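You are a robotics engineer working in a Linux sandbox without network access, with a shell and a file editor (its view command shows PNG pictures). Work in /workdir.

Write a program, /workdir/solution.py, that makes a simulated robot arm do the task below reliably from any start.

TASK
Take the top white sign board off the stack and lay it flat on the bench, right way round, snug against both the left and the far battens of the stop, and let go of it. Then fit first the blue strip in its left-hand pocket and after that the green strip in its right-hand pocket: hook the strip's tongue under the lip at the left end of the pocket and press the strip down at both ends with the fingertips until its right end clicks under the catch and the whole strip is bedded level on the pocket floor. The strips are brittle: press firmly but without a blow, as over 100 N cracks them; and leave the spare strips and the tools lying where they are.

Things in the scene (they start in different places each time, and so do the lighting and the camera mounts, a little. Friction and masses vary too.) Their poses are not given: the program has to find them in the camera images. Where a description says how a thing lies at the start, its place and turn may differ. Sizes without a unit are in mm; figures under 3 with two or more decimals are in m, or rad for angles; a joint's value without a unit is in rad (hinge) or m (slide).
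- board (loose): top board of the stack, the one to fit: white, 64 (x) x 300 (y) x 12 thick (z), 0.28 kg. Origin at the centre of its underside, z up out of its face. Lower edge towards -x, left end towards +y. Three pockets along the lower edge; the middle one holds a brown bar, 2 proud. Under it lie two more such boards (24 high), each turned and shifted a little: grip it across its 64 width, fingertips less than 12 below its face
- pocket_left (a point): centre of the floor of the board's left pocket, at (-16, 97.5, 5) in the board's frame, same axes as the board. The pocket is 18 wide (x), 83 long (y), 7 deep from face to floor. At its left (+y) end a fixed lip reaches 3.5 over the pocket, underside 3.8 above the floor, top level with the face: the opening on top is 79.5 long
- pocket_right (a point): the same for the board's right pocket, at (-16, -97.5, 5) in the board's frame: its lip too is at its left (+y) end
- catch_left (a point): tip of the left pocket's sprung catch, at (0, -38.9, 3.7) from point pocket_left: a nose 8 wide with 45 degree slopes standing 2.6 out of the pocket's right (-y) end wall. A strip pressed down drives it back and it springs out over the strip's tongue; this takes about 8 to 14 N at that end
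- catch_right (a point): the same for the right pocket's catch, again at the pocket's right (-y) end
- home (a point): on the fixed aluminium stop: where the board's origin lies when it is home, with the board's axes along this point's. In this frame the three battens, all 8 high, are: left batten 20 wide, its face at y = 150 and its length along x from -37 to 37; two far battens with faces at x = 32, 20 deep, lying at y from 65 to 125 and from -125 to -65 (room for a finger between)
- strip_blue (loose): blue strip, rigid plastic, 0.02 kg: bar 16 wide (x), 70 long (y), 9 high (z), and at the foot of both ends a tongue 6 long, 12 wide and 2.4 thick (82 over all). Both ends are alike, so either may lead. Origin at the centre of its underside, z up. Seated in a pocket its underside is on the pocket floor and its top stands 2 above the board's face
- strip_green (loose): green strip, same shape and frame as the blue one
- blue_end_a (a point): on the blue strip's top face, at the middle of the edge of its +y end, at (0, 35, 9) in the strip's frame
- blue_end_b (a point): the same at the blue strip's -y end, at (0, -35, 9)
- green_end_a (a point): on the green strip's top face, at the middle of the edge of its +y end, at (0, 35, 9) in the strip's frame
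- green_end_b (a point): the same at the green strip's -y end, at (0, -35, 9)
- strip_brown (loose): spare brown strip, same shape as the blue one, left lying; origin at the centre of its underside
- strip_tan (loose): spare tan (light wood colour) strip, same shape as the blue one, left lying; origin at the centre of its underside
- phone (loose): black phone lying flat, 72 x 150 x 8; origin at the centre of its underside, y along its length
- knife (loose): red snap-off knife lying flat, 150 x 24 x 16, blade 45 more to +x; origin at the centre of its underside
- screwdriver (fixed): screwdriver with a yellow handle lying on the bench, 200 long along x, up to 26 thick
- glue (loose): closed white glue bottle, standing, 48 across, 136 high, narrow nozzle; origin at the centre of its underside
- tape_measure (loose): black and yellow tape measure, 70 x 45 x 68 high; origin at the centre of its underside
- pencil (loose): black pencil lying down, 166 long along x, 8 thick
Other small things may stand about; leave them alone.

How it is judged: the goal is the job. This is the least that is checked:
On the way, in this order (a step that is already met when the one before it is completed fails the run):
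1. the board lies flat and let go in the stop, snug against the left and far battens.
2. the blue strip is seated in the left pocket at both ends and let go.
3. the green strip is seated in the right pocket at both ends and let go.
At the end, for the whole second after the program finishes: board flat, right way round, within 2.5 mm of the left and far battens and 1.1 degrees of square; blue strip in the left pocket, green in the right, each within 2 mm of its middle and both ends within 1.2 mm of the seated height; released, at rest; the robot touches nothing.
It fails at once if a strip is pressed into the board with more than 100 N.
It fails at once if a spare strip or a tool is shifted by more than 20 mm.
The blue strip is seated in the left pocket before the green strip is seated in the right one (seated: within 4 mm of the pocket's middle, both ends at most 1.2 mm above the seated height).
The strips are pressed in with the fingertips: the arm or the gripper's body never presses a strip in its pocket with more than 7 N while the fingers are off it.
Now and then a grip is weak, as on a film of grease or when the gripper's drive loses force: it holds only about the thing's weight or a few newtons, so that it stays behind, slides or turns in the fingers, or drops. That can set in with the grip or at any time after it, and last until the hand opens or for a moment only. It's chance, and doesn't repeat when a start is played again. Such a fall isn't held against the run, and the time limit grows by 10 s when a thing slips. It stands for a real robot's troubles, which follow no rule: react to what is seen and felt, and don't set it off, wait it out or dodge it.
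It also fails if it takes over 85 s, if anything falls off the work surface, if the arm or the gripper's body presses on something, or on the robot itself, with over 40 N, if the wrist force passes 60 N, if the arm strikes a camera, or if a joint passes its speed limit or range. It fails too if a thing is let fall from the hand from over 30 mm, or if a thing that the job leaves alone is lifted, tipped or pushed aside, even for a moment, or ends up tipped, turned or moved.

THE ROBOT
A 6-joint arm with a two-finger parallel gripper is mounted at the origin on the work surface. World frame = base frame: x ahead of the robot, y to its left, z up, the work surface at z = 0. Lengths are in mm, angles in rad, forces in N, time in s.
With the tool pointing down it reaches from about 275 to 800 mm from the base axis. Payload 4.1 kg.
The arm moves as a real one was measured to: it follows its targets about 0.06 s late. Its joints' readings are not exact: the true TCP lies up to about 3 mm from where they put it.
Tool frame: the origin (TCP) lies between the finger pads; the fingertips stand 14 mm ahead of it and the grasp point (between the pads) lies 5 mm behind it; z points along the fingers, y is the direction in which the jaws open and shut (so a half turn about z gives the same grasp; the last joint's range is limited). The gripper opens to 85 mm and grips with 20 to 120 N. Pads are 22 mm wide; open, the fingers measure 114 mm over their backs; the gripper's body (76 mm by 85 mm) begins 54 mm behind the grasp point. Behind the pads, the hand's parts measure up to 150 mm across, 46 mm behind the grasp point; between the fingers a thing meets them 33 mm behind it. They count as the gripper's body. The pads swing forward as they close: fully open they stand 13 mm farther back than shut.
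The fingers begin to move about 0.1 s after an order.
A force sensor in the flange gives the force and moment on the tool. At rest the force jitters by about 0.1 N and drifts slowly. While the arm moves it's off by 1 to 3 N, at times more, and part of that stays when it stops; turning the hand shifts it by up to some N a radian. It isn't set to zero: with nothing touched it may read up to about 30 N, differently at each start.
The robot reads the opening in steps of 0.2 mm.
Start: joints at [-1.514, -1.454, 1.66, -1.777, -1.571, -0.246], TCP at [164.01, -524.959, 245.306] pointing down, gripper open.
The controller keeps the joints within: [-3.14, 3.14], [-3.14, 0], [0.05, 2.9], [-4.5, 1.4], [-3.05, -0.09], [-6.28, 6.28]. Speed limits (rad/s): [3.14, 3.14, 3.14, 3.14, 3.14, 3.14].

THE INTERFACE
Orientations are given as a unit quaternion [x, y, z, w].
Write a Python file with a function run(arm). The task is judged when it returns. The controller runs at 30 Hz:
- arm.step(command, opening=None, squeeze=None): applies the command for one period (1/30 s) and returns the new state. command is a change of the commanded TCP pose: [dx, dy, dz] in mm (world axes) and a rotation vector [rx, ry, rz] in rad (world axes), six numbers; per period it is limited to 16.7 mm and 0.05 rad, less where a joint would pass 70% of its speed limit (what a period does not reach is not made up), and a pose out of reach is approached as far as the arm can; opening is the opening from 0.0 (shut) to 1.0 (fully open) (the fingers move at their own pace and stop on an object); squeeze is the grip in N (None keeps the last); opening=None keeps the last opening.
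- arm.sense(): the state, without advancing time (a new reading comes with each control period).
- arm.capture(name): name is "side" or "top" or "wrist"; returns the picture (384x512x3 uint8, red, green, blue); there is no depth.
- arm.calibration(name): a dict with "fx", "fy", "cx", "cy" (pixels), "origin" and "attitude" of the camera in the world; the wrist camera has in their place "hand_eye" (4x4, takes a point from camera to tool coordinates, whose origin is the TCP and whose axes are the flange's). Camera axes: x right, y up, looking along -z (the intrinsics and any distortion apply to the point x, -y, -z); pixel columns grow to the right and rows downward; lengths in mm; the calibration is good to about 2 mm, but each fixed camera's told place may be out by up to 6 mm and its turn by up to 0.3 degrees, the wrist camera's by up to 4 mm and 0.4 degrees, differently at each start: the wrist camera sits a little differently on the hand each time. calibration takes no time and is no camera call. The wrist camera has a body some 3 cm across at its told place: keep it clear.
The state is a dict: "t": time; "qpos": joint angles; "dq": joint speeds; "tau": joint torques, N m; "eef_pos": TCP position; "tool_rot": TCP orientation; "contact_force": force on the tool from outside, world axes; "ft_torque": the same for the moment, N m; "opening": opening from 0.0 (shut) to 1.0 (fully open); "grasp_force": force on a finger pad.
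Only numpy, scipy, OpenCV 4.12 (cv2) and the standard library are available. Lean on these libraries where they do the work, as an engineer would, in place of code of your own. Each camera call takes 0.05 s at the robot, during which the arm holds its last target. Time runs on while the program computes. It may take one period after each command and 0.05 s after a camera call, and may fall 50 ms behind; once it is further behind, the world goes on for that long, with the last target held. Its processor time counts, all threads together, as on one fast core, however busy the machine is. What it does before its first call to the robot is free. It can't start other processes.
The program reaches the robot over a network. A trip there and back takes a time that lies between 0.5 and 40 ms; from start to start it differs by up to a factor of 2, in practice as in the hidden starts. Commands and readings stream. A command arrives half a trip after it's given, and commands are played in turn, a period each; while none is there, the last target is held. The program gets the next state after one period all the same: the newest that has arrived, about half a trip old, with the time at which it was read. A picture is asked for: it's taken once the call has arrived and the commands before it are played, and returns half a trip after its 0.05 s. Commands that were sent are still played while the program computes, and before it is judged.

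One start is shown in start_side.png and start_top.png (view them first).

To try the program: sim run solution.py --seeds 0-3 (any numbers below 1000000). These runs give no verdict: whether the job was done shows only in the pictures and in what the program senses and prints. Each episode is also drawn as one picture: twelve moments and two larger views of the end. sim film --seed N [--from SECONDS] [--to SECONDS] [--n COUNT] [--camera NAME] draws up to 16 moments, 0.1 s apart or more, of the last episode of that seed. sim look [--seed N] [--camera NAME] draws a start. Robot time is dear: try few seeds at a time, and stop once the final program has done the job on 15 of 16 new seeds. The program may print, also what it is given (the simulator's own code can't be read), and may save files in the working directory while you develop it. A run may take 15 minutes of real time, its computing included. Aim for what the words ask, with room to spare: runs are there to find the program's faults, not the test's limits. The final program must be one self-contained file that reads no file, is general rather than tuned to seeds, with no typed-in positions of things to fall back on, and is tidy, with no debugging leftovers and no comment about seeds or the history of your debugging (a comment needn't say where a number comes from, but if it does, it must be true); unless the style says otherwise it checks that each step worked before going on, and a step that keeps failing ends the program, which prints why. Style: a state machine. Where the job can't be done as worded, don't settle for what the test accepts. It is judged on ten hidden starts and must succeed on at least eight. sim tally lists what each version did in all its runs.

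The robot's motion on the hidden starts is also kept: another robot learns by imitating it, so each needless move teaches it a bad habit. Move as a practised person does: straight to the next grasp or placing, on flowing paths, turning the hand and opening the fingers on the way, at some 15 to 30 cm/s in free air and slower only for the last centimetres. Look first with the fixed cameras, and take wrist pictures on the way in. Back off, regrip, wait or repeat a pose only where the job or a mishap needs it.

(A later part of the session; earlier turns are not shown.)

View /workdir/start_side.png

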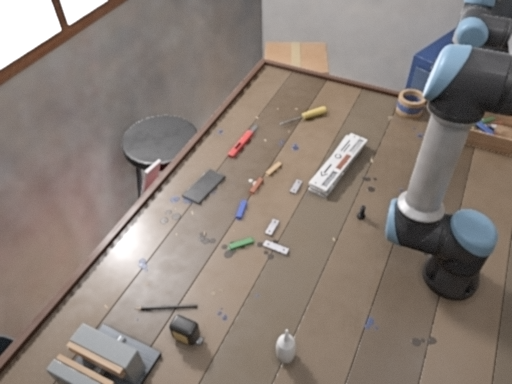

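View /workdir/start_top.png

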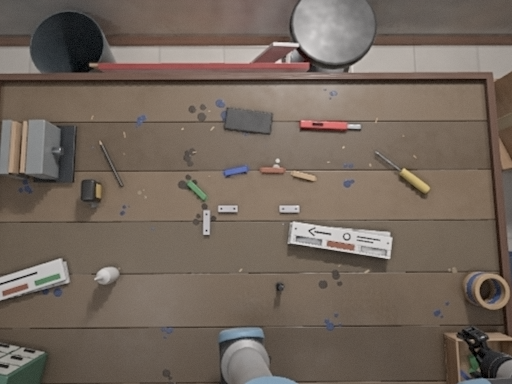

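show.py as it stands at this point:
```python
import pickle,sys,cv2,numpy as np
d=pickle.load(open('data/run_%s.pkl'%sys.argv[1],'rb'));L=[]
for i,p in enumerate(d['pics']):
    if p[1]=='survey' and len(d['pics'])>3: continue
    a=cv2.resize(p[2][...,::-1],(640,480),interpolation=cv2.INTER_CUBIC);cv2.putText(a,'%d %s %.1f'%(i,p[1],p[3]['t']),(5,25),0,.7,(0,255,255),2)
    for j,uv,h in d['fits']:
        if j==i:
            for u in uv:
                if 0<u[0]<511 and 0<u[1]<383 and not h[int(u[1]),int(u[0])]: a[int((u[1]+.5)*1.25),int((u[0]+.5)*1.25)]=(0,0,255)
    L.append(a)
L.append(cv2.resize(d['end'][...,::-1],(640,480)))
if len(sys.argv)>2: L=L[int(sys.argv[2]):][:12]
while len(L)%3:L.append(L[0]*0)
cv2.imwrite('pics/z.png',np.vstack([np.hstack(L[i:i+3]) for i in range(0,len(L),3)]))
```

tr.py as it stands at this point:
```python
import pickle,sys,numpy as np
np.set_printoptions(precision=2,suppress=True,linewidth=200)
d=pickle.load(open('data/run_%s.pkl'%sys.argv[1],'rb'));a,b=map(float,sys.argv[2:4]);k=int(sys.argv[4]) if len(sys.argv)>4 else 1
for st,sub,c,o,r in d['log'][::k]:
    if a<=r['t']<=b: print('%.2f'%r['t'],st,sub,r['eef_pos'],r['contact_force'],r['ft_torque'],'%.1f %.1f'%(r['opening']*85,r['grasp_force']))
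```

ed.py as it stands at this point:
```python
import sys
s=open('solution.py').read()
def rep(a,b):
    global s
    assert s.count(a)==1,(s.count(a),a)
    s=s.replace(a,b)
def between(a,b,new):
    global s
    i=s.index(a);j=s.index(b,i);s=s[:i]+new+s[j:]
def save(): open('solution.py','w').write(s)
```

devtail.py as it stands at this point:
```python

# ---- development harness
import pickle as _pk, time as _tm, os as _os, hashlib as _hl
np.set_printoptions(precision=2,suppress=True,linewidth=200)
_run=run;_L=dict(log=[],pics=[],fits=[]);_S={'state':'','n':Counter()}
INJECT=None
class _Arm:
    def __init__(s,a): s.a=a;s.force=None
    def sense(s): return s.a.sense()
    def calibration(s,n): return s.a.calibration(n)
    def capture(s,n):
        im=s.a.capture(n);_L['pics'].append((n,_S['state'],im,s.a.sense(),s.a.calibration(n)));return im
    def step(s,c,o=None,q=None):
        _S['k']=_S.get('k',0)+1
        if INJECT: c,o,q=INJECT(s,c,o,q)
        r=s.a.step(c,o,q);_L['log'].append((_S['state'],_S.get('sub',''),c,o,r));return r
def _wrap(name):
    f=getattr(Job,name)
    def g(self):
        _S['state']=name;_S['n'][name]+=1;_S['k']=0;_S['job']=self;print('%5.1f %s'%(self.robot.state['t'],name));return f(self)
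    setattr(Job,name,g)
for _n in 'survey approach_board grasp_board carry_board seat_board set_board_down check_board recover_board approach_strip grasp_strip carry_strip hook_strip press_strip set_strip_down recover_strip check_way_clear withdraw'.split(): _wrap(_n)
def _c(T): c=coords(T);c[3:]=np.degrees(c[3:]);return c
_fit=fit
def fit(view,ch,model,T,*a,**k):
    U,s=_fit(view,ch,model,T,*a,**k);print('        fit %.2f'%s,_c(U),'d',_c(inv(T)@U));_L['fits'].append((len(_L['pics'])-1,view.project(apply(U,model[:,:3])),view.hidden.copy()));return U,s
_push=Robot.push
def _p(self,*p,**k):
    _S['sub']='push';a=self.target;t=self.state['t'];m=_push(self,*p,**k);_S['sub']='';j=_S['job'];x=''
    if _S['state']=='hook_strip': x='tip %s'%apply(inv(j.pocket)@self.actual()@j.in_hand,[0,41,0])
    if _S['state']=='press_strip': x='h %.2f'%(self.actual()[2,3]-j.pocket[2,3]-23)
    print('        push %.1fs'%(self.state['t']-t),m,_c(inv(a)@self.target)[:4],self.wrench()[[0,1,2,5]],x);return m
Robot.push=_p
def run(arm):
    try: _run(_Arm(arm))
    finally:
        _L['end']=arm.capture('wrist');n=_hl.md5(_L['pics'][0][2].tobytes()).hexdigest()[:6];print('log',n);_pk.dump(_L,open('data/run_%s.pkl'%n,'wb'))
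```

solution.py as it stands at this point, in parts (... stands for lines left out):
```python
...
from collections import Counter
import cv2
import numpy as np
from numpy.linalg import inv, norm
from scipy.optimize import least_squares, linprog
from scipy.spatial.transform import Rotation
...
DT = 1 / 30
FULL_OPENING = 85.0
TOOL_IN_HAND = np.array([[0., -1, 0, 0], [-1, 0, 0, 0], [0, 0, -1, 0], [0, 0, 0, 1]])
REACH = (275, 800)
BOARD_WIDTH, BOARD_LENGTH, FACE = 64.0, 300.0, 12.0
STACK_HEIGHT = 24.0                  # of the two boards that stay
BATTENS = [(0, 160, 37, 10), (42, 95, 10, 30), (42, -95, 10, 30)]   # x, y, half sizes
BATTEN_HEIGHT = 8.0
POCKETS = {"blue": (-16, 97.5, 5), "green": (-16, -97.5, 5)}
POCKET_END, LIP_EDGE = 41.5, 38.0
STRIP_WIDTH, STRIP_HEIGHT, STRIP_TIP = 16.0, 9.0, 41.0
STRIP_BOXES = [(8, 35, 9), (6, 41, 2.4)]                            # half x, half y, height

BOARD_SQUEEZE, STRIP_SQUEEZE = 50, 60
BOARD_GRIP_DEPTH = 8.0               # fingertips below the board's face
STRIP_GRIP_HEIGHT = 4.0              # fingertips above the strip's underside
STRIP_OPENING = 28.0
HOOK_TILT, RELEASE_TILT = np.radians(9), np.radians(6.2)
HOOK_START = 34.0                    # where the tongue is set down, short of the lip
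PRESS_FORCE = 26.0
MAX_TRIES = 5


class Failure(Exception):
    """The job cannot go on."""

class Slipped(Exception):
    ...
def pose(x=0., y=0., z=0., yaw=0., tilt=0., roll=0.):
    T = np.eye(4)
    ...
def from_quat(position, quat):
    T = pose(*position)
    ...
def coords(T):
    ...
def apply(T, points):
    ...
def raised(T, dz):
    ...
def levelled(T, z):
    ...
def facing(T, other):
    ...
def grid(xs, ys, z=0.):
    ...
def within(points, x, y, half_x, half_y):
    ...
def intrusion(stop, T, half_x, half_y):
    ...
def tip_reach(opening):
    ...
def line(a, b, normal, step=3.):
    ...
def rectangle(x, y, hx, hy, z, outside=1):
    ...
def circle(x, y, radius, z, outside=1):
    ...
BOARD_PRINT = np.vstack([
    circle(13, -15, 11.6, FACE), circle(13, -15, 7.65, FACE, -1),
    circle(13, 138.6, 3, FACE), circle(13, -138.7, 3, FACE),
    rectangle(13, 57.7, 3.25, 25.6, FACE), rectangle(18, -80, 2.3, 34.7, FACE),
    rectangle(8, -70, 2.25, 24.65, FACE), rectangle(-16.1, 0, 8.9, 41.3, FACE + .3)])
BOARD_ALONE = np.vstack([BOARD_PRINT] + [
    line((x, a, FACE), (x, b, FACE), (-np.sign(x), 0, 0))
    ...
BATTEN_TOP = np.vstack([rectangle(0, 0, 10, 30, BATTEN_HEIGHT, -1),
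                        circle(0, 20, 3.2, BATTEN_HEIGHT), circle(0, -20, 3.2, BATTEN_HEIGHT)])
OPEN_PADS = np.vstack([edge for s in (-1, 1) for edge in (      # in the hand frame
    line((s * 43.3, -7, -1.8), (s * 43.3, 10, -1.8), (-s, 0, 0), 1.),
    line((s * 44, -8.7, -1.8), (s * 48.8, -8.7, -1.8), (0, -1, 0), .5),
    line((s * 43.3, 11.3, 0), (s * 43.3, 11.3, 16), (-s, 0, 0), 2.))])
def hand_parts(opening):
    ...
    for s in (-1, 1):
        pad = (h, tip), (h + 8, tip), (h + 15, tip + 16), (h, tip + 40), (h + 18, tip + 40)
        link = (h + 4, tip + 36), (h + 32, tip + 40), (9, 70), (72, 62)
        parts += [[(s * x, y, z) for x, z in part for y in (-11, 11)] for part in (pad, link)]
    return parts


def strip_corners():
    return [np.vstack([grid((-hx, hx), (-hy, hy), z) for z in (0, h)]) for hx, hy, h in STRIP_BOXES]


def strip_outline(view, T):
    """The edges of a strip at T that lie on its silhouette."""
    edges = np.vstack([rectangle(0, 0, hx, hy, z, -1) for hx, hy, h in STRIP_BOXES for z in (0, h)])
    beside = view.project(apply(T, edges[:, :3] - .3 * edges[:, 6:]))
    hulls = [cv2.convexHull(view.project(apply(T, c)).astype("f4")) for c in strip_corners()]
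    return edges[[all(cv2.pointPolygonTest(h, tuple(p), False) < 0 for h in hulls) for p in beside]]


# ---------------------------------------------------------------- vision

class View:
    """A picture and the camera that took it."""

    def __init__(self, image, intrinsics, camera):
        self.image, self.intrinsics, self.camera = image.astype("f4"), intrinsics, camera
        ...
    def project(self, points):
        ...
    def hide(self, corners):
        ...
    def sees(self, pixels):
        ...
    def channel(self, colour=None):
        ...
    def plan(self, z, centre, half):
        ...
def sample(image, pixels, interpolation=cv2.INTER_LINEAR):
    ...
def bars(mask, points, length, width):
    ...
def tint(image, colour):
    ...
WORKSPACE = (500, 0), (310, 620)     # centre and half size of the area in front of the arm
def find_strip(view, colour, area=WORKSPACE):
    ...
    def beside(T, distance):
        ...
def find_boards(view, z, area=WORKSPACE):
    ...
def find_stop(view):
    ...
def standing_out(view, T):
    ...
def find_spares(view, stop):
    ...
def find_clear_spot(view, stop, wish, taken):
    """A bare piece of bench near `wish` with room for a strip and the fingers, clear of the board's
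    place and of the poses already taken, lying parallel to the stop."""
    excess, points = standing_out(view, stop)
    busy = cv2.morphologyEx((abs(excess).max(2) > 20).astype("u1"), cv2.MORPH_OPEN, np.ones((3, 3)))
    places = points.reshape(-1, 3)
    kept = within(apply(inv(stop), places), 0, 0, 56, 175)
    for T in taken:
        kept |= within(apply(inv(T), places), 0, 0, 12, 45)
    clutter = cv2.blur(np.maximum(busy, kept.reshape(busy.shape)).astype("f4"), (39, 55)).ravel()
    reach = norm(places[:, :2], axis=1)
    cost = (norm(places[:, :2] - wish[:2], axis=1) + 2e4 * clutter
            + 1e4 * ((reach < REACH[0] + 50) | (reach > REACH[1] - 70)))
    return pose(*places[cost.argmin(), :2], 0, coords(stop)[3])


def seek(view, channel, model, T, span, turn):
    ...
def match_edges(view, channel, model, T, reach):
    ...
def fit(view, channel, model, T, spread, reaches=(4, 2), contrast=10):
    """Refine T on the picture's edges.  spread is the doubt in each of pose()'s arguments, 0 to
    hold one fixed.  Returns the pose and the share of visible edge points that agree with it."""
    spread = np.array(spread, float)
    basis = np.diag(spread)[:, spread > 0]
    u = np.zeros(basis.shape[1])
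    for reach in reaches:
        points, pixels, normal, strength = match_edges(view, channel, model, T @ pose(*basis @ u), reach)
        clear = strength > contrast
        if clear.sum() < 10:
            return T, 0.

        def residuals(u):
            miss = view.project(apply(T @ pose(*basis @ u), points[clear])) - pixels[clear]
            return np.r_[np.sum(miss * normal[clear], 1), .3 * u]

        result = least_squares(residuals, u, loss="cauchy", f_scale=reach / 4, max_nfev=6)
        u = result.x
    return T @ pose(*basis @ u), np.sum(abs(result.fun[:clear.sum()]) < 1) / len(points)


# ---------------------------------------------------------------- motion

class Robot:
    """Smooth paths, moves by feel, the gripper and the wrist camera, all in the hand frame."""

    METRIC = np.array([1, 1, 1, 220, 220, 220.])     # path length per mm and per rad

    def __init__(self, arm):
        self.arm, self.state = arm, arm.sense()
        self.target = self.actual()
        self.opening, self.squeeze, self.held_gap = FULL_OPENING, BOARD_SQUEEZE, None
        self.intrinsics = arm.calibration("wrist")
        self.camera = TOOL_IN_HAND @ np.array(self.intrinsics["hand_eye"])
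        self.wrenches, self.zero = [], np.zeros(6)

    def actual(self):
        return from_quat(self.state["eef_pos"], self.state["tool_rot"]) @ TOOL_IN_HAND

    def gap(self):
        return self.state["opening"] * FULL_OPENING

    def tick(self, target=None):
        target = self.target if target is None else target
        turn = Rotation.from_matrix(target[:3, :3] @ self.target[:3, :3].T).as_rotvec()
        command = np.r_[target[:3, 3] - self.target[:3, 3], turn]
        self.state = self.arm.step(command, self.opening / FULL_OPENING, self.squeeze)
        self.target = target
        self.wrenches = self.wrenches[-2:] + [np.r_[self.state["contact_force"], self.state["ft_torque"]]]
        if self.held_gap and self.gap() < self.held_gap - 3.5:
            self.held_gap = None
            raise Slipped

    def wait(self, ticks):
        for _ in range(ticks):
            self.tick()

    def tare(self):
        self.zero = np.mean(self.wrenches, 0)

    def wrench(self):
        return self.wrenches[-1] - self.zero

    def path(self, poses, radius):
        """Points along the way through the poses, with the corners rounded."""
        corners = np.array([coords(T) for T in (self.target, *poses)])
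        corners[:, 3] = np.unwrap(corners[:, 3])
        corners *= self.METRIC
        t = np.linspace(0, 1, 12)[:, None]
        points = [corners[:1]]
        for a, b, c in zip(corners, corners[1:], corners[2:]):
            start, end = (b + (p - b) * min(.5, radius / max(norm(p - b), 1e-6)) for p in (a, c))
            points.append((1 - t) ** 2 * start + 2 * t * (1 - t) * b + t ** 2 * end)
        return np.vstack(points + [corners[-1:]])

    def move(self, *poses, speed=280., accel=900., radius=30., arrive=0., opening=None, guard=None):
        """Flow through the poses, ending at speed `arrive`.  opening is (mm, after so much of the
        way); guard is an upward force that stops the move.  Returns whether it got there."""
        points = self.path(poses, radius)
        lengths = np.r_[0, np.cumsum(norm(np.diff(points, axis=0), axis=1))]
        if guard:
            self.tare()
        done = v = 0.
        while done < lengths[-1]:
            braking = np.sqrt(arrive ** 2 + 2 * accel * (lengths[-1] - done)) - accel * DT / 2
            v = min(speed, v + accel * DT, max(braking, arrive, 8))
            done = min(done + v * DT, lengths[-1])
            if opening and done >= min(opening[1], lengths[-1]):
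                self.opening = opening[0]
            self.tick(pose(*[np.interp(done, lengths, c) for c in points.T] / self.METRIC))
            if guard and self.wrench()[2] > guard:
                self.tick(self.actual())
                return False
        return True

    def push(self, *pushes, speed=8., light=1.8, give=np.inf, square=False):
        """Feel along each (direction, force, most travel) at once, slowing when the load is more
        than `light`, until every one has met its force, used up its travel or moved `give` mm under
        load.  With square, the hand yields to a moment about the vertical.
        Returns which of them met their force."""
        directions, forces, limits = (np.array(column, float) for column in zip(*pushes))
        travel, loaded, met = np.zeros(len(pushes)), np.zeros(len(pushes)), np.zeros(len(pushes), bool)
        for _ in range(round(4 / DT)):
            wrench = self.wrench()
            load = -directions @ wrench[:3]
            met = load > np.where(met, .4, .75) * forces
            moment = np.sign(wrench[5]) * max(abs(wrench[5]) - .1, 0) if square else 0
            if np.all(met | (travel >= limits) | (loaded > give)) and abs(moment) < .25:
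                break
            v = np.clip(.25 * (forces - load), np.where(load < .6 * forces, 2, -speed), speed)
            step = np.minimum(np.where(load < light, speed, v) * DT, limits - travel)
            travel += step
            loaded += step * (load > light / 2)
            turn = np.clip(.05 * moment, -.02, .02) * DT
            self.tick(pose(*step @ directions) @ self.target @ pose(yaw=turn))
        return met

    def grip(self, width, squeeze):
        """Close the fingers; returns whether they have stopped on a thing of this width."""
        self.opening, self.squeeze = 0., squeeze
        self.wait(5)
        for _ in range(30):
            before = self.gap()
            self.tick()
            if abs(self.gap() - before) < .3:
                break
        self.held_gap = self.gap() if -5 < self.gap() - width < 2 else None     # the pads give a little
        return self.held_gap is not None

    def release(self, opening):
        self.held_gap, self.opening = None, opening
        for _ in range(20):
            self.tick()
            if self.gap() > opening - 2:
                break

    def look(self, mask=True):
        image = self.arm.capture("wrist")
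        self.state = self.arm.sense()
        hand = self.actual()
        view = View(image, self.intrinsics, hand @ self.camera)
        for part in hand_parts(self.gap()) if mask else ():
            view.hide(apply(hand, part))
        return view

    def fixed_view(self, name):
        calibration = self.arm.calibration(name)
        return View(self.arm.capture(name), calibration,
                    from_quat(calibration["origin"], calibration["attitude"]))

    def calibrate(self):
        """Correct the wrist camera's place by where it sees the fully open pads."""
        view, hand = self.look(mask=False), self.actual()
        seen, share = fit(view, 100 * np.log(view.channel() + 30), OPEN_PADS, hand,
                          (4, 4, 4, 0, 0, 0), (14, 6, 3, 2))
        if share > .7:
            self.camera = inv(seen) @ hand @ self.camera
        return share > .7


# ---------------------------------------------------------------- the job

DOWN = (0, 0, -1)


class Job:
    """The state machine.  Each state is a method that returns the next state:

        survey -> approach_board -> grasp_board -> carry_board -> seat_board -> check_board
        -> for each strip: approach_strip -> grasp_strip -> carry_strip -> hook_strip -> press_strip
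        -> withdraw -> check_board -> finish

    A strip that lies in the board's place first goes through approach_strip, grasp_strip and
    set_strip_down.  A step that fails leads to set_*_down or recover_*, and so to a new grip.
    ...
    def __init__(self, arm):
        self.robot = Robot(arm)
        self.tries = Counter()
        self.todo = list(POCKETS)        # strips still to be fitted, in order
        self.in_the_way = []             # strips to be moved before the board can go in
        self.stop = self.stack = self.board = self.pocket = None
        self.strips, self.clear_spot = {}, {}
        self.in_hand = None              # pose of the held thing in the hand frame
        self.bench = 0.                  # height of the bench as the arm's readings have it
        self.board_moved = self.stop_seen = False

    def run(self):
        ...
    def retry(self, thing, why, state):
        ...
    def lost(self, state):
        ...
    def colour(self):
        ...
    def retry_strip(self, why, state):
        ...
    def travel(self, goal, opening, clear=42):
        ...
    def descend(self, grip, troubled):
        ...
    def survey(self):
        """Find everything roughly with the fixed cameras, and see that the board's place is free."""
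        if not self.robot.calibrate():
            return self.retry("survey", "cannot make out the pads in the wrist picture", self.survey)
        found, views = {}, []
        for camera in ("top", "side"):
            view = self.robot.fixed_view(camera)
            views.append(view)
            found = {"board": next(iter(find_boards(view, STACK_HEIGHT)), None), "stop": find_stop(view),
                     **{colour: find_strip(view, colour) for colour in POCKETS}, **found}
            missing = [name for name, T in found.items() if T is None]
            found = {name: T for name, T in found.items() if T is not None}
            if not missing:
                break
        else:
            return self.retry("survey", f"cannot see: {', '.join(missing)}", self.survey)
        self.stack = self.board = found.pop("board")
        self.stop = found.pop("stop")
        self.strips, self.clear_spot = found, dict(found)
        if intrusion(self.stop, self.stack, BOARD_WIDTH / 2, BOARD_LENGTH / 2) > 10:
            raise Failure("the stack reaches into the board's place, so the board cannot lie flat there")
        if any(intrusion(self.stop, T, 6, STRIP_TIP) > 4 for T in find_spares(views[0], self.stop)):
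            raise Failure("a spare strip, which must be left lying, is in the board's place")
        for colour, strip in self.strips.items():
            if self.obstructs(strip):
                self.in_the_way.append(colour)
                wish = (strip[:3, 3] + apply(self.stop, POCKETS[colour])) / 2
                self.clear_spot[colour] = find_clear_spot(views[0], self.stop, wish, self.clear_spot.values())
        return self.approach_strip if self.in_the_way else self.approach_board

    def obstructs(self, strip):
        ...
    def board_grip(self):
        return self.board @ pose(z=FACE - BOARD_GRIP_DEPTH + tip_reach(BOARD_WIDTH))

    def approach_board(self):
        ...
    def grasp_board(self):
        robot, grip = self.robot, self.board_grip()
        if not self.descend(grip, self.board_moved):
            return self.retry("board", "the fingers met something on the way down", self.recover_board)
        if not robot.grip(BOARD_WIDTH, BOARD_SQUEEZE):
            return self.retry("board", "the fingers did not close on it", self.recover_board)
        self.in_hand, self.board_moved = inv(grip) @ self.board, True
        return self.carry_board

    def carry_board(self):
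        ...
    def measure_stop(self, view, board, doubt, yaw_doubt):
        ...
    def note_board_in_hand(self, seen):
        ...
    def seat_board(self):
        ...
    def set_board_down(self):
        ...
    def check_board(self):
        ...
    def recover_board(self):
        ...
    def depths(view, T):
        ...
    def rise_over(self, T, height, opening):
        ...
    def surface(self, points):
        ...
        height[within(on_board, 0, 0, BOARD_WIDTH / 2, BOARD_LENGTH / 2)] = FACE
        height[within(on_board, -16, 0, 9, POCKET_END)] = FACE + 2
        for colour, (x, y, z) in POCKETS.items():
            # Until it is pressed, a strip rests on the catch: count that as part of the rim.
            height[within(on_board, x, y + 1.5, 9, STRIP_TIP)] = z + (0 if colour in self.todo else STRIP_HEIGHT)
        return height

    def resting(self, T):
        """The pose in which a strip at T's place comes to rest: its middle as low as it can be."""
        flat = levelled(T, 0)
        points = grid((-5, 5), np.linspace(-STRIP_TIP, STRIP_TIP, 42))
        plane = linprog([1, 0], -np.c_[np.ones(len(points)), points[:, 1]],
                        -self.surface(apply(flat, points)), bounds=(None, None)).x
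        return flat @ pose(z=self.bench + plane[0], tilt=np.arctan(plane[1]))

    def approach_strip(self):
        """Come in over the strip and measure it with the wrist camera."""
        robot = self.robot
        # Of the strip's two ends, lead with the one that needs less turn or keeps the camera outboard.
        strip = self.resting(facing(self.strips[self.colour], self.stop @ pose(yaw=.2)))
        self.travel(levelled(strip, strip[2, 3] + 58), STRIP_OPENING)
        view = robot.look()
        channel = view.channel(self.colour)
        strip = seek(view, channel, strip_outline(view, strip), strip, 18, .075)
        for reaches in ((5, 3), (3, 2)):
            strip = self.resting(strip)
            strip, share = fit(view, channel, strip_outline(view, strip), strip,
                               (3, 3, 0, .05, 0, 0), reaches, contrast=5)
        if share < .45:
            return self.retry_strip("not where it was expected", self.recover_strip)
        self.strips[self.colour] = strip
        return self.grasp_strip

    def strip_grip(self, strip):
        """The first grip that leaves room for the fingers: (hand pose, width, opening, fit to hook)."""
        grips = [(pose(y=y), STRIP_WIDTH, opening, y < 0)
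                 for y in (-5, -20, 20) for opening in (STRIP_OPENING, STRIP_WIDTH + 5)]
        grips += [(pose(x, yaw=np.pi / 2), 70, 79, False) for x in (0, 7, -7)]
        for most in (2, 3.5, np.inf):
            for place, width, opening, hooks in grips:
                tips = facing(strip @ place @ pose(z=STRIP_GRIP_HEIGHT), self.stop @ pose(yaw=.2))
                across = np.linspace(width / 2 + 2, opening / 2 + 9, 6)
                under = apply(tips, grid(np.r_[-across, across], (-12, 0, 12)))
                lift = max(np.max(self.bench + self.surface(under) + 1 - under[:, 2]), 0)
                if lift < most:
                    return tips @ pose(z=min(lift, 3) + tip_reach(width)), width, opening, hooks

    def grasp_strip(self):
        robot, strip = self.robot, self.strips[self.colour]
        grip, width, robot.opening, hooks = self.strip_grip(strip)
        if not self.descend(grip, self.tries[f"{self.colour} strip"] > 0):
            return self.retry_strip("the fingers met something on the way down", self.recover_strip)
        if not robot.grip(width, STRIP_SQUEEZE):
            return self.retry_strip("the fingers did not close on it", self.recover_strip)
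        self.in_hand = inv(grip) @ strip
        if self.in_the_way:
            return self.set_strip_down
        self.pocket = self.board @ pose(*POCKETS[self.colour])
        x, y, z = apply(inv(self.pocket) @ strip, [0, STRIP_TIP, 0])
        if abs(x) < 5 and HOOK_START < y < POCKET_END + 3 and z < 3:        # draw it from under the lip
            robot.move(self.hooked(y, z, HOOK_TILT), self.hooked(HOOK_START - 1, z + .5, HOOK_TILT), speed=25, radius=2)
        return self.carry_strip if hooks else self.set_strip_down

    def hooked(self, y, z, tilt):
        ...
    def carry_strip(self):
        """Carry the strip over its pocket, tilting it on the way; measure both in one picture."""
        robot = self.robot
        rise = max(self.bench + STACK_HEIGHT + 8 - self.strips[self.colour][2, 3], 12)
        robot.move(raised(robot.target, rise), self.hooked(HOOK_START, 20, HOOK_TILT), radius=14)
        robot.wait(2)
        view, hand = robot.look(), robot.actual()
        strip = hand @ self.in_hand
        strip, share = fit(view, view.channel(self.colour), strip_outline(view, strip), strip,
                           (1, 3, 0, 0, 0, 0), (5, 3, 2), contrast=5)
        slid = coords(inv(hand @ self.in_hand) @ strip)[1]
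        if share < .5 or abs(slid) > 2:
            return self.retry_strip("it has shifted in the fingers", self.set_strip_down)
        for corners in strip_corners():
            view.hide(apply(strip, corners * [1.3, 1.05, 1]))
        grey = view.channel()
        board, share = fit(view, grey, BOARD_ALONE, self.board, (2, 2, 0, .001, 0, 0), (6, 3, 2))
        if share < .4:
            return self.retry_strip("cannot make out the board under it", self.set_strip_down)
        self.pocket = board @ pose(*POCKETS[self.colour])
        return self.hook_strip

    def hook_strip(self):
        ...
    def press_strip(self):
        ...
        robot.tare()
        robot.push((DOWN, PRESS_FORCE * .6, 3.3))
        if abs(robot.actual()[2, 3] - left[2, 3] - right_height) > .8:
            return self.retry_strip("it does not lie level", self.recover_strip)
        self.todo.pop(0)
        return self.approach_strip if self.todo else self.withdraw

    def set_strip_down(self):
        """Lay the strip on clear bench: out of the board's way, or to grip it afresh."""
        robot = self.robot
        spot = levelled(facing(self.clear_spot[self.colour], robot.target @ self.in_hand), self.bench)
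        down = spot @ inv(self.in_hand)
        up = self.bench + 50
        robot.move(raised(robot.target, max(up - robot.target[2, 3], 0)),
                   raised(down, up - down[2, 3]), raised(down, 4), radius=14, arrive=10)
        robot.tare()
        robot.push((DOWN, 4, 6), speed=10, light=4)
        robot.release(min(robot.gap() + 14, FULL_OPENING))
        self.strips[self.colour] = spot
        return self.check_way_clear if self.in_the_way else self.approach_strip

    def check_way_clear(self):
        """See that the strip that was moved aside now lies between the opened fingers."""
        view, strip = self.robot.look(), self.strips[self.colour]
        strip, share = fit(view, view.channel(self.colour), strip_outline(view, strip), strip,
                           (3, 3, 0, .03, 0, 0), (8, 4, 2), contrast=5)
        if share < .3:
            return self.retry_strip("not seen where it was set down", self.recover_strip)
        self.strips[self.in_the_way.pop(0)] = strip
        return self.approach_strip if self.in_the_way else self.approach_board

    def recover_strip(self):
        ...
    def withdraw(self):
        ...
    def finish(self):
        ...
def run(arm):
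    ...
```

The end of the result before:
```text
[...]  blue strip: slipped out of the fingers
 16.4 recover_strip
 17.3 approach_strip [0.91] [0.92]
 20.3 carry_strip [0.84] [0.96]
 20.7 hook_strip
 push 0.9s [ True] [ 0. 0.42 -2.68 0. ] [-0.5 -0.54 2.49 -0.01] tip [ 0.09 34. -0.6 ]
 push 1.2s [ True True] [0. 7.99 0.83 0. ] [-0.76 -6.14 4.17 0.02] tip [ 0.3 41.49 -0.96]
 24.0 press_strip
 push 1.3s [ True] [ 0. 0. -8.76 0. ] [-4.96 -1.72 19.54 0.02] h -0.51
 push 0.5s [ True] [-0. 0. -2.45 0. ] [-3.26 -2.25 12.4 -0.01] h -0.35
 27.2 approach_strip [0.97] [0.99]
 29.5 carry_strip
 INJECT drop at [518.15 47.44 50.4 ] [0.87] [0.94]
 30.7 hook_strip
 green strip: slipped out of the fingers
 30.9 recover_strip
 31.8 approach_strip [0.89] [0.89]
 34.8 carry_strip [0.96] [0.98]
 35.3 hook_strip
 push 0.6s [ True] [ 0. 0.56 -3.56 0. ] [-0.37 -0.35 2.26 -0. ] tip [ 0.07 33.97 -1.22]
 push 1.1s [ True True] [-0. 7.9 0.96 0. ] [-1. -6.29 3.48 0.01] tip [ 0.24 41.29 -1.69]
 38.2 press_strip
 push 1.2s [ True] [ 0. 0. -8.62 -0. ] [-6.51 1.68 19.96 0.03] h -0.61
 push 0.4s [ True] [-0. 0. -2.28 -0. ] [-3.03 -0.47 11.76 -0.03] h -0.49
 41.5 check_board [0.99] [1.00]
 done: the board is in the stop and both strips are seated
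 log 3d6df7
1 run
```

```bash
cd /workdir; python3 show.py b01232 0; python3 - <<'E'
import pickle,numpy as np
d=pickle.load(open('data/run_3d6df7.pkl','rb'));F=np.array([l[4]['contact_force'] for l in d['log']]);n=np.linalg.norm(F-F[0],axis=1)
print([(round(d['log'][i][4]['t'],2),d['log'][i][0],round(n[i])) for i in np.where(n>24)[0]])
E
python3 tr.py 3d6df7 16 16.7
```

View /workdir/pics/z.png

```text
[(16.42, 'hook_strip', 45), (16.45, 'recover_strip', 58), (16.48, 'recover_strip', 54), (16.52, 'recover_strip', 52), (16.55, 'recover_strip', 37)]
16.02 hook_strip  [520.5  242.67  44.29] [-1.02  3.94  0.25] [ 0.4   0.03 -0.1 ] 13.4 59.4
16.05 hook_strip  [520.64 242.65  42.76] [-1.27  4.42  0.37] [ 0.41  0.04 -0.1 ] 13.4 59.4
16.08 hook_strip  [520.73 242.64  41.21] [-0.97  4.31  0.66] [ 0.4   0.03 -0.1 ] 13.4 59.4
16.12 hook_strip  [520.82 242.64  39.74] [-0.86  4.09  0.92] [ 0.4   0.03 -0.1 ] 13.4 59.4
16.15 hook_strip  [520.88 242.61  38.23] [-1.37  4.29  0.59] [ 0.41  0.05 -0.1 ] 15.8 5.0
16.18 hook_strip  [520.9  242.62  36.73] [-0.39  3.86  0.66] [ 0.4   0.03 -0.11] 20.5 0.0
16.22 hook_strip  [520.92 242.61  35.25] [-0.96  4.15  0.61] [ 0.41  0.02 -0.1 ] 21.8 0.0
16.25 hook_strip  [520.87 242.58  33.92] [-0.74  4.18  0.02] [ 0.4   0.02 -0.11] 22.1 0.0
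16.28 hook_strip  [520.83 242.59  32.96] [-0.79  3.92 -0.5 ] [ 0.41  0.03 -0.1 ] 22.1 0.0
16.32 hook_strip  [520.78 242.59  32.42] [-0.76  4.11 -0.32] [ 0.4   0.04 -0.09] 19.6 0.0
16.35 hook_strip  [520.8  242.58  32.25] [-1.52  4.42  0.73] [ 0.41  0.12 -0.11] 14.9 4.8
16.38 hook_strip push [520.84 242.6   32.27] [-6.26  4.37  9.49] [ 0.11  1.69 -0.33] 10.3 7.0
16.42 hook_strip push [520.09 242.69  32.17] [-34.58   2.93  32.52] [-1.2   9.53 -1.53] 5.6 31.8
16.45 recover_strip push [519.04 242.96  32.2 ] [-42.43  -0.65  42.86] [-2.49 11.83 -1.86] 1.6 47.2
16.48 recover_strip push [518.6  243.09  32.36] [-41.86  -0.24  37.65] [-2.29 11.15 -1.76] 0.9 43.8
16.52 recover_strip push [518.61 243.11  32.45] [-40.49  -0.67  36.01] [-2.31 10.92 -1.72] 0.9 42.1
16.55 recover_strip push [518.72 243.12  32.5 ] [-30.01  -0.12  24.83] [-1.71  7.89 -1.26] 3.3 16.9
16.58 recover_strip push [519.51 243.11  32.59] [-8.43  2.86  6.39] [-0.35  2.18 -0.41] 8.0 4.7
16.62 recover_strip push [520.38 243.12  32.58] [-0.03  3.69 -0.19] [ 0.37 -0.03 -0.1 ] 12.9 0.1
16.65 recover_strip push [520.81 243.08  32.54] [0.03 3.78 0.33] [ 0.39  0.01 -0.1 ] 15.4 0.1
16.68 recover_strip push [520.86 243.04  32.48] [-0.46  4.26  0.06] [ 0.41  0.02 -0.12] 15.6 0.2
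```

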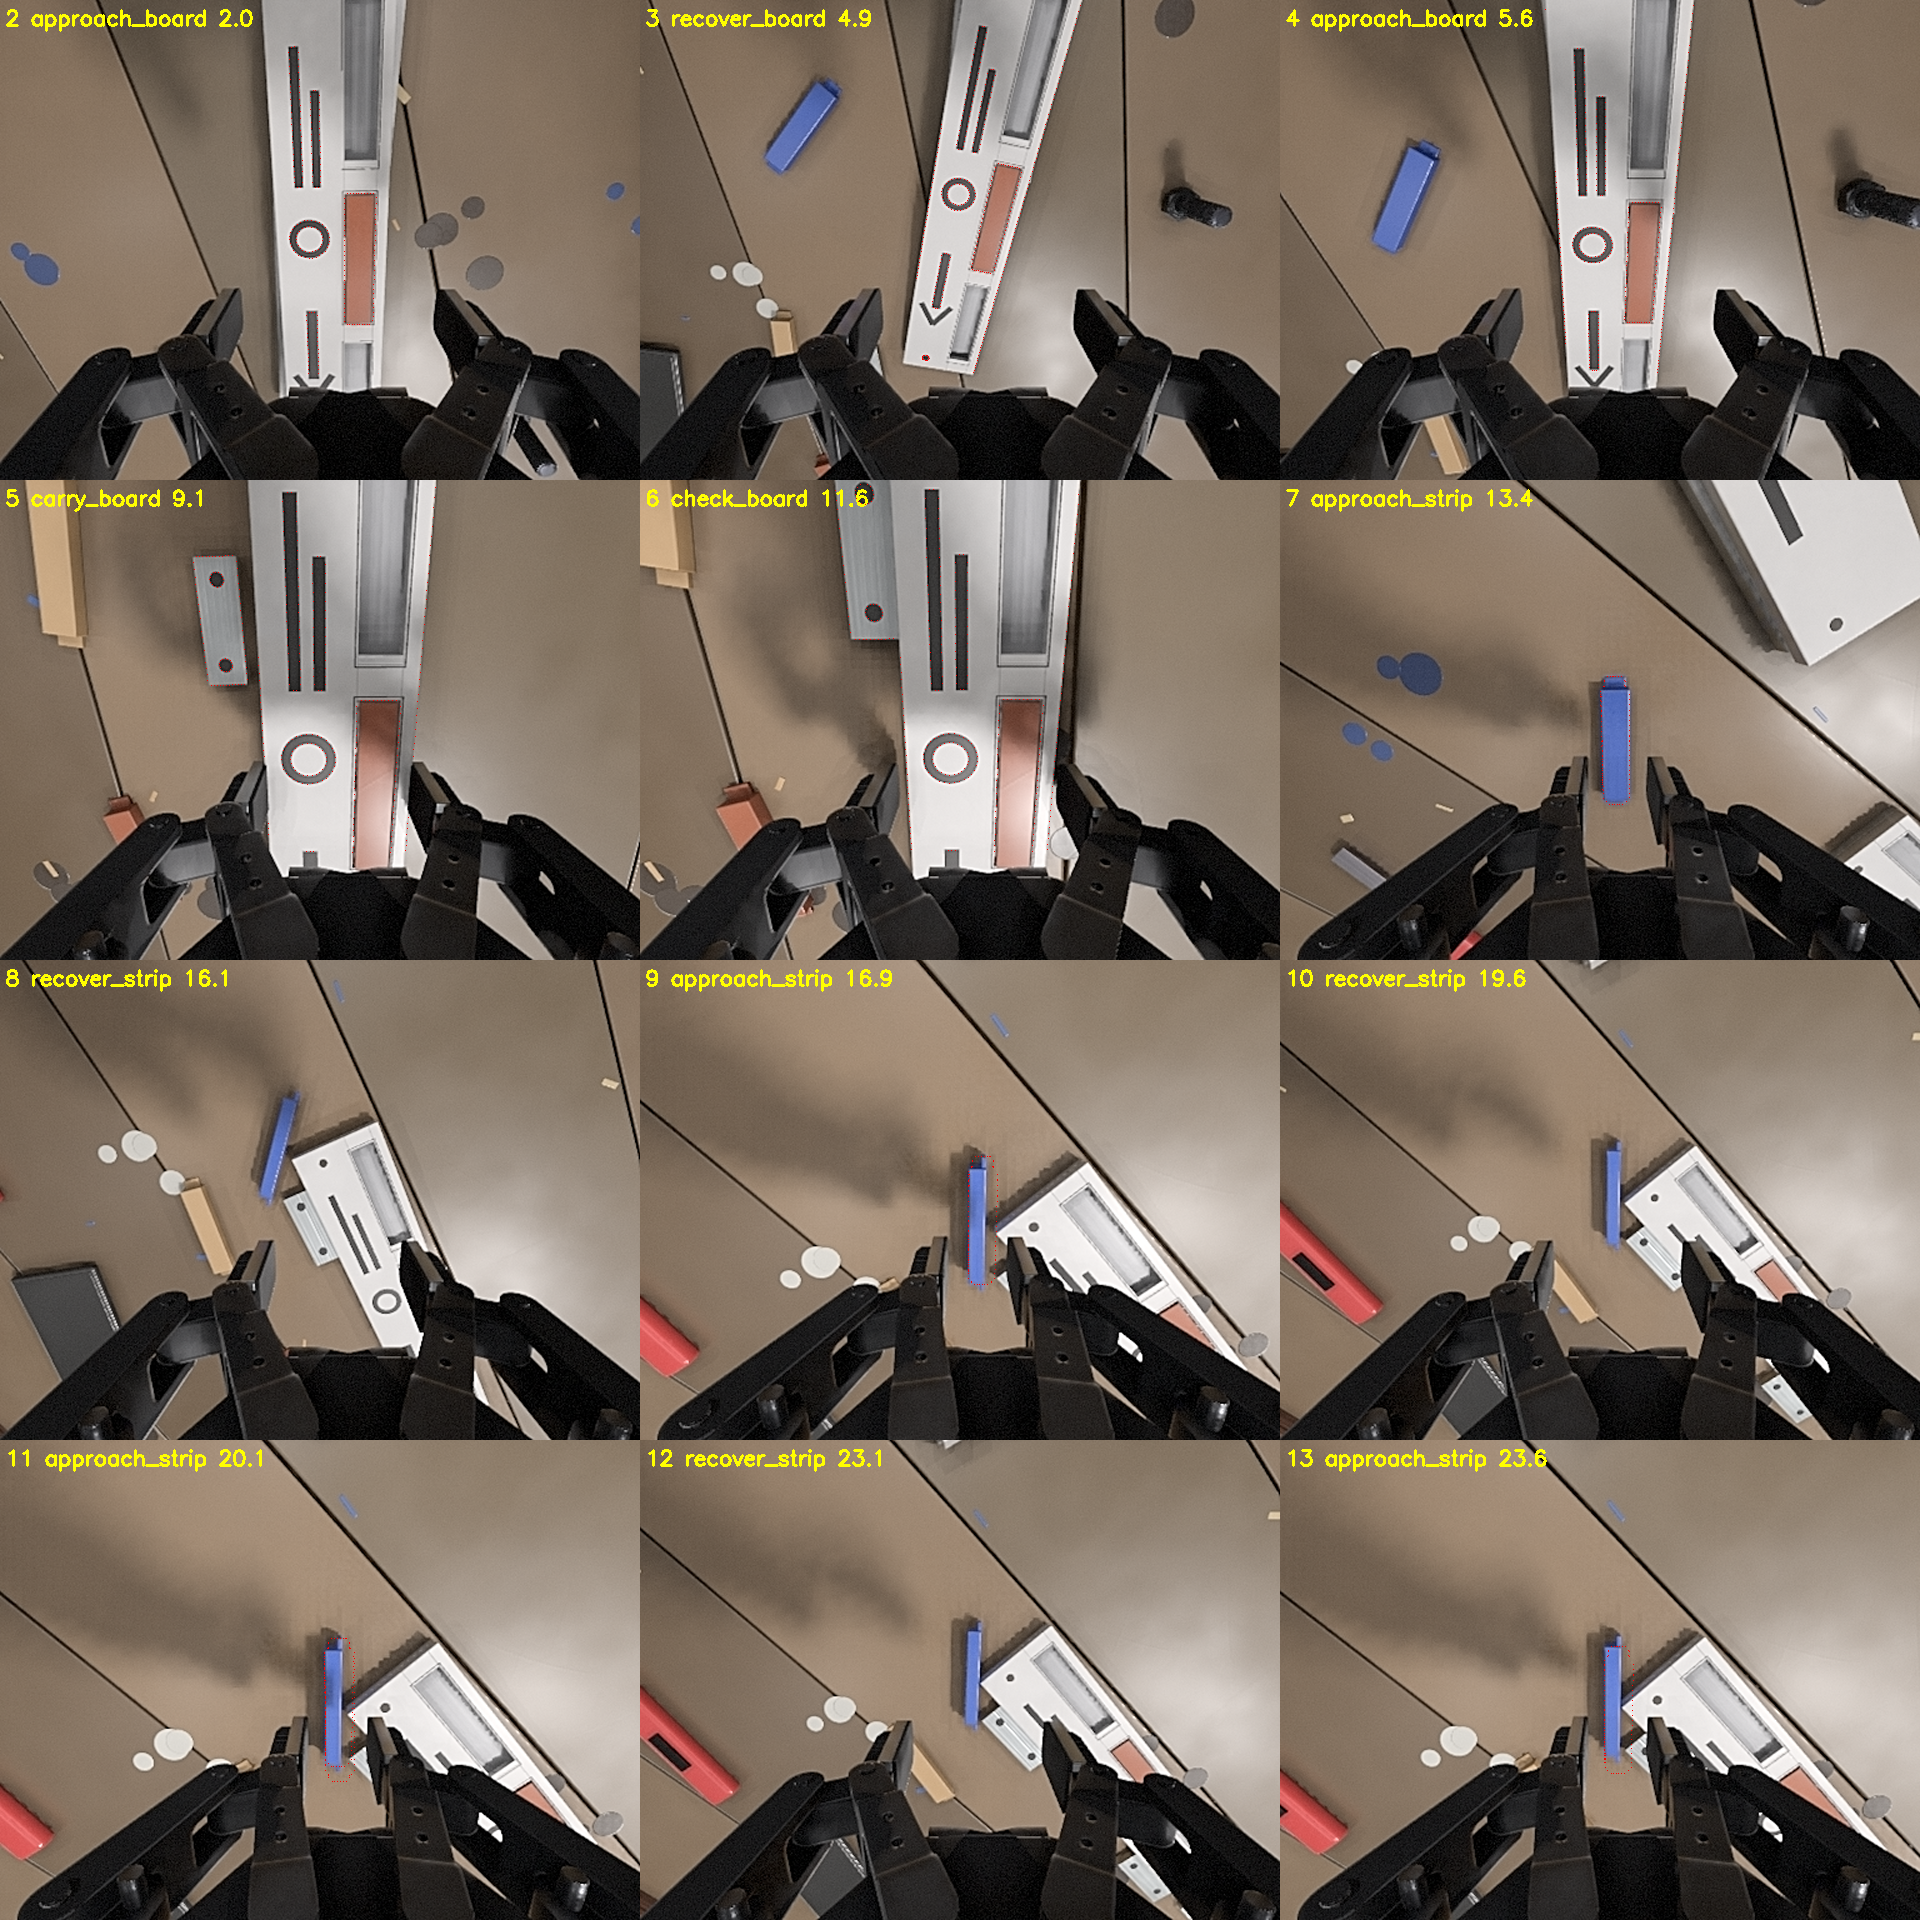

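```bash
cd /workdir; cat > p5.py <<'E'
from ed import *
import ed
rep("BOARD_SQUEEZE, STRIP_SQUEEZE = 50, 60","SQUEEZE = 50")
rep("self.opening, self.squeeze, self.held_gap = FULL_OPENING, BOARD_SQUEEZE, None","self.opening, self.held_gap = FULL_OPENING, None")
rep("self.opening / FULL_OPENING, self.squeeze)","self.opening / FULL_OPENING, SQUEEZE)")
rep("def grip(self, width, squeeze):","def grip(self, width):")
rep("self.opening, self.squeeze = 0., squeeze","self.opening = 0.")
rep("BOARD_WIDTH, BOARD_SQUEEZE)","BOARD_WIDTH)");rep("width, STRIP_SQUEEZE)","width)")
rep('''self.held_gap - 3.5:
            self.held_gap = None
''','''self.held_gap - 2.5:
            self.opening, self.held_gap = min(self.held_gap + 10, FULL_OPENING), None
            self.tick(raised(self.target, 3))        # lest the fingertips jam on the fallen thing
''')
rep("PRESS_FORCE = 26.0","RIGHTING_ROLL = np.radians(42)       # a strip on its side topples at 29 degrees\nPRESS_FORCE = 26.0")
between("def strip_corners","# ---------------------------------------------------------------- vision",'''def box_edges(hx, hy, height):
    """The twelve edges of a box standing on z = 0, brighter inside."""
    half, centre, edges = np.array([hx, hy, height / 2]), np.array([0, 0, height / 2]), []
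    for axis, along in enumerate(np.diag(half - .5)):
        for signs in ((-1, -1), (-1, 1), (1, -1), (1, 1)):
            out = np.insert(signs, axis, 0)
            middle = centre + out * half
            edges.append(line(middle - along, middle + along, -out, 3 if half[axis] > 20 else 1.5))
    return np.vstack(edges)


STRIP_EDGES = np.vstack([box_edges(*box) for box in STRIP_BOXES])
STRIP_CORNERS = [np.vstack([grid((-hx, hx), (-hy, hy), z) for z in (0, h)]) for hx, hy, h in STRIP_BOXES]


def lying(side):
    """A strip's frame in that of its footprint: upright (0), or on its side with its top to +x or -x."""
    return pose(z=STRIP_WIDTH / 2, roll=side * np.pi / 2) @ pose(z=-STRIP_HEIGHT / 2) if side else pose()


def strip_outline(view, T, side=0):
    """The edges on the silhouette of a strip whose footprint is at T."""
    U = lying(side)
    edges = np.hstack([apply(U, STRIP_EDGES[:, :3])] + [STRIP_EDGES[:, i:i + 3] @ U[:3, :3].T for i in (3, 6)])
    beside = view.project(apply(T, edges[:, :3] - .2 * edges[:, 6:]))
    hulls = [cv2.convexHull(view.project(apply(T @ U, c)).astype("f4")) for c in STRIP_CORNERS]
    return edges[[all(cv2.pointPolygonTest(h, tuple(p), False) < 0 for h in hulls) for p in beside]]


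''')
rep("for corners in strip_corners():","for corners in STRIP_CORNERS:")
rep("(39, 55)).ravel()","(51, 55)).ravel()")
rep("    def resting(self, T):","    def resting(self, T, side=0):")
rep("points = grid((-5, 5), np.linspace","points = grid((-2, 2) if side else (-5, 5), np.linspace")
between("        channel = view.channel(self.colour)\n        strip = seek","    def strip_grip",'''        channel = view.channel(self.colour)
        share, self.side, seen = self.measure_strip(view, channel, strip, 0)
        if share < .8:
            share, self.side, seen = max((share, 0, seen), self.measure_on_side(view, channel, strip),
                                         key=lambda result: result[0])
        if share < .45:
            return self.retry_strip("not where it was expected", self.recover_strip)
        self.strips[self.colour] = seen
        return self.grasp_strip

    def measure_strip(self, view, channel, strip, side):
        strip = seek(view, channel, strip_outline(view, strip, side), strip, 18, .075)
        for reaches in ((5, 3), (3, 2)):
            strip = self.resting(strip, side)
            strip, share = fit(view, channel, strip_outline(view, strip, side), strip,
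                               (3, 3, 0, .05, 0, 0), reaches, contrast=5)
        return share, side, strip

    def measure_on_side(self, view, channel, strip):
        """Measure a strip as lying on its side; where its tongues show tells which side."""
        share, _, strip = max((self.measure_strip(view, channel, strip, side) for side in (-1, 1)),
                              key=lambda result: result[0])
        tongues = np.vstack([grid([0], (-39.5, -38, 38, 39.5), 1.2) + [x, 0, 0] for x in (0, 3)])
        side = max((-1, 1), key=lambda side: sample(
            channel, view.project(apply(strip @ lying(side), tongues * [-side, 1, 1]))[None]).mean())
        return share, side, strip

''')
between("        grips = [(pose(y=y)","                across =",'''        if self.side:
            grips = [(pose(y=y, z=10), STRIP_HEIGHT, 21, False) for y in (0, -20, 20)]
        else:
            grips = [(pose(y=y, z=STRIP_GRIP_HEIGHT), STRIP_WIDTH, opening, y < 0)
                     for y in (-5, -20, 20) for opening in (STRIP_OPENING, STRIP_WIDTH + 5)]
            grips += [(pose(x, 0, STRIP_GRIP_HEIGHT, np.pi / 2), 70, 79, False) for x in (0, 7, -7)]
        for most in (2, 3.5, np.inf):
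            for place, width, opening, hooks in grips:
                tips = facing(strip @ place, self.stop @ pose(yaw=.2)) if width == 70 else strip @ place
''')
rep('''        if self.in_the_way:
            return self.set_strip_down
''','''        if self.side:
            return self.right_strip
        if self.in_the_way:
            return self.set_strip_down
''')
between("    def set_strip_down","    def check_way_clear",'''    def clear_spot(self):
        """Bare bench between the strip and its pocket."""
        wish = (self.strips[self.colour][:3, 3] + apply(self.stop, POCKETS[self.colour])) / 2
        others = [T for colour, T in self.strips.items() if colour != self.colour]
        return raised(find_clear_spot(self.overview, self.stop, wish, others), self.bench)

    def carry_low(self, goal, arrive=0.):
        """Lift what is held just clear of everything, and bring the hand down to the goal."""
        robot, height = self.robot, self.bench + 52
        robot.move(raised(robot.target, max(height - robot.target[2, 3], 0)),
                   raised(goal, height - goal[2, 3]), goal, radius=14, arrive=arrive)

    def set_strip_down(self):
        """Lay the strip on clear bench: out of the board's way, or to grip it afresh."""
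        robot = self.robot
        spot = facing(self.clear_spot(), robot.target @ self.in_hand)
        self.carry_low(raised(spot @ inv(self.in_hand), 4), arrive=10)
        robot.tare()
        robot.push((DOWN, 4, 6), speed=10, light=4)
        robot.release(min(robot.gap() + 14, FULL_OPENING))
        self.strips[self.colour] = spot
        return self.check_way_clear if self.in_the_way else self.approach_strip

    def right_strip(self):
        """Lean a strip that lies on its side past its balance, so that it topples onto its underside."""
        robot, side = self.robot, self.side
        spot = self.clear_spot()
        # The hand leans across the arm's reach, towards the middle of the bench.
        spot = spot @ pose(yaw=side * np.copysign(np.pi / 2, spot[1, 3]))
        edge = pose(-side * STRIP_HEIGHT / 2)
        self.carry_low(spot @ edge @ pose(z=2.5, roll=-side * RIGHTING_ROLL) @ inv(edge) @ inv(self.in_hand))
        robot.release(STRIP_HEIGHT + 6)
        robot.move(robot.target @ pose(z=35), speed=80)
        self.strips[self.colour] = spot @ pose(-side * STRIP_WIDTH / 2) @ edge
        return self.retry_strip("it lay on its side", self.recover_strip)

''')
rep("        self.strips, self.clear_spot = {}, {}\n","        self.overview = None             # the fixed camera's view of the start\n        self.strips = {}                 # footprint of each strip\n        self.side = 0                    # how the strip in work lies, see lying()\n")
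rep("self.strips, self.clear_spot = found, dict(found)","self.strips, self.overview = found, views[0]")
rep("find_spares(views[0], self.stop)","find_spares(self.overview, self.stop)")
between("        for colour, strip in self.strips.items():\n            if self.obstructs","        return self.approach_strip if self.in_the_way",'''        self.in_the_way = [colour for colour, strip in self.strips.items() if self.obstructs(strip)]
''')
rep("A step that fails leads to set_*_down or recover_*, and so to a new grip.","A step that fails leads to set_*_down, right_strip or recover_*, and so to a\n    new grip.")
save()
E
python3 p5.py; sed -i 's/recover_strip check_way/recover_strip right_strip check_way/' devtail.py
cat > t11.py <<'E'
from solution import *
import pickle,glob
np.set_printoptions(precision=1,suppress=True,linewidth=200)
for f in sorted(glob.glob('data/run_*')):
  d=pickle.load(open(f,'rb'));P=d['pics'];im,st,c=[(p[2],p[3],p[4]) for p in P if p[0]=='wrist'][0]
  H=lambda st:from_quat(st['eef_pos'],st['tool_rot'])@TOOL_IN_HAND
  cam=TOOL_IN_HAND@c['hand_eye'];v=View(im,c,H(st)@cam);s,_=fit(v,100*np.log(v.channel()+30),OPEN_PADS,H(st),(4,4,4,0,0,0),(14,6,3,2));cam=inv(s)@H(st)@cam
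  j=Job.__new__(Job);j.bench=0;j.surface=lambda p:np.zeros(len(p));o=[]
  for p in P:
    if p[1]!='approach_strip': continue
    h=H(p[3]);v=View(p[2],c,h@cam)
    for part in hand_parts(28): v.hide(apply(h,part))
    r=[]
    for col in POCKETS:
        ch=v.channel(col);a=j.measure_strip(v,ch,levelled(h,0),0);r.append((a[0],col))
    a,col=max(r);b=j.measure_on_side(v,v.channel(col),levelled(h,0));o.append('%.2f/%.2f%+d'%(a,b[0],b[1]))
  print(f[9:15],*o)
E
python3 t11.py
```

```text
047903 0.88/0.48+1 0.95/0.49+1
06370a 0.99/0.45+1 0.95/0.42+1
105325 0.89/0.40+1 0.97/0.48+1 0.91/0.44-1
28f684 0.96/0.46+1 0.95/0.57+1
3d6df7 0.97/0.61+1 0.87/0.51+1 0.95/0.55+1 0.72/0.56+1
5e9e90 0.94/0.41+1 0.95/0.44+1 0.96/0.34+1
6d50a8 0.93/0.40+1 0.94/0.34+1
a897bd 0.95/0.43+1 0.96/0.35+1
aec157 0.91/0.57+1 0.97/0.56+1 0.95/0.40+1
b01232 0.94/0.41+1 0.54/0.96+1 0.54/0.95+1 0.48/0.94+1 0.55/0.94+1
ec585c 0.94/0.34+1 0.94/0.43+1 0.95/0.42+1 0.96/0.36+1 0.95/0.42+1
```

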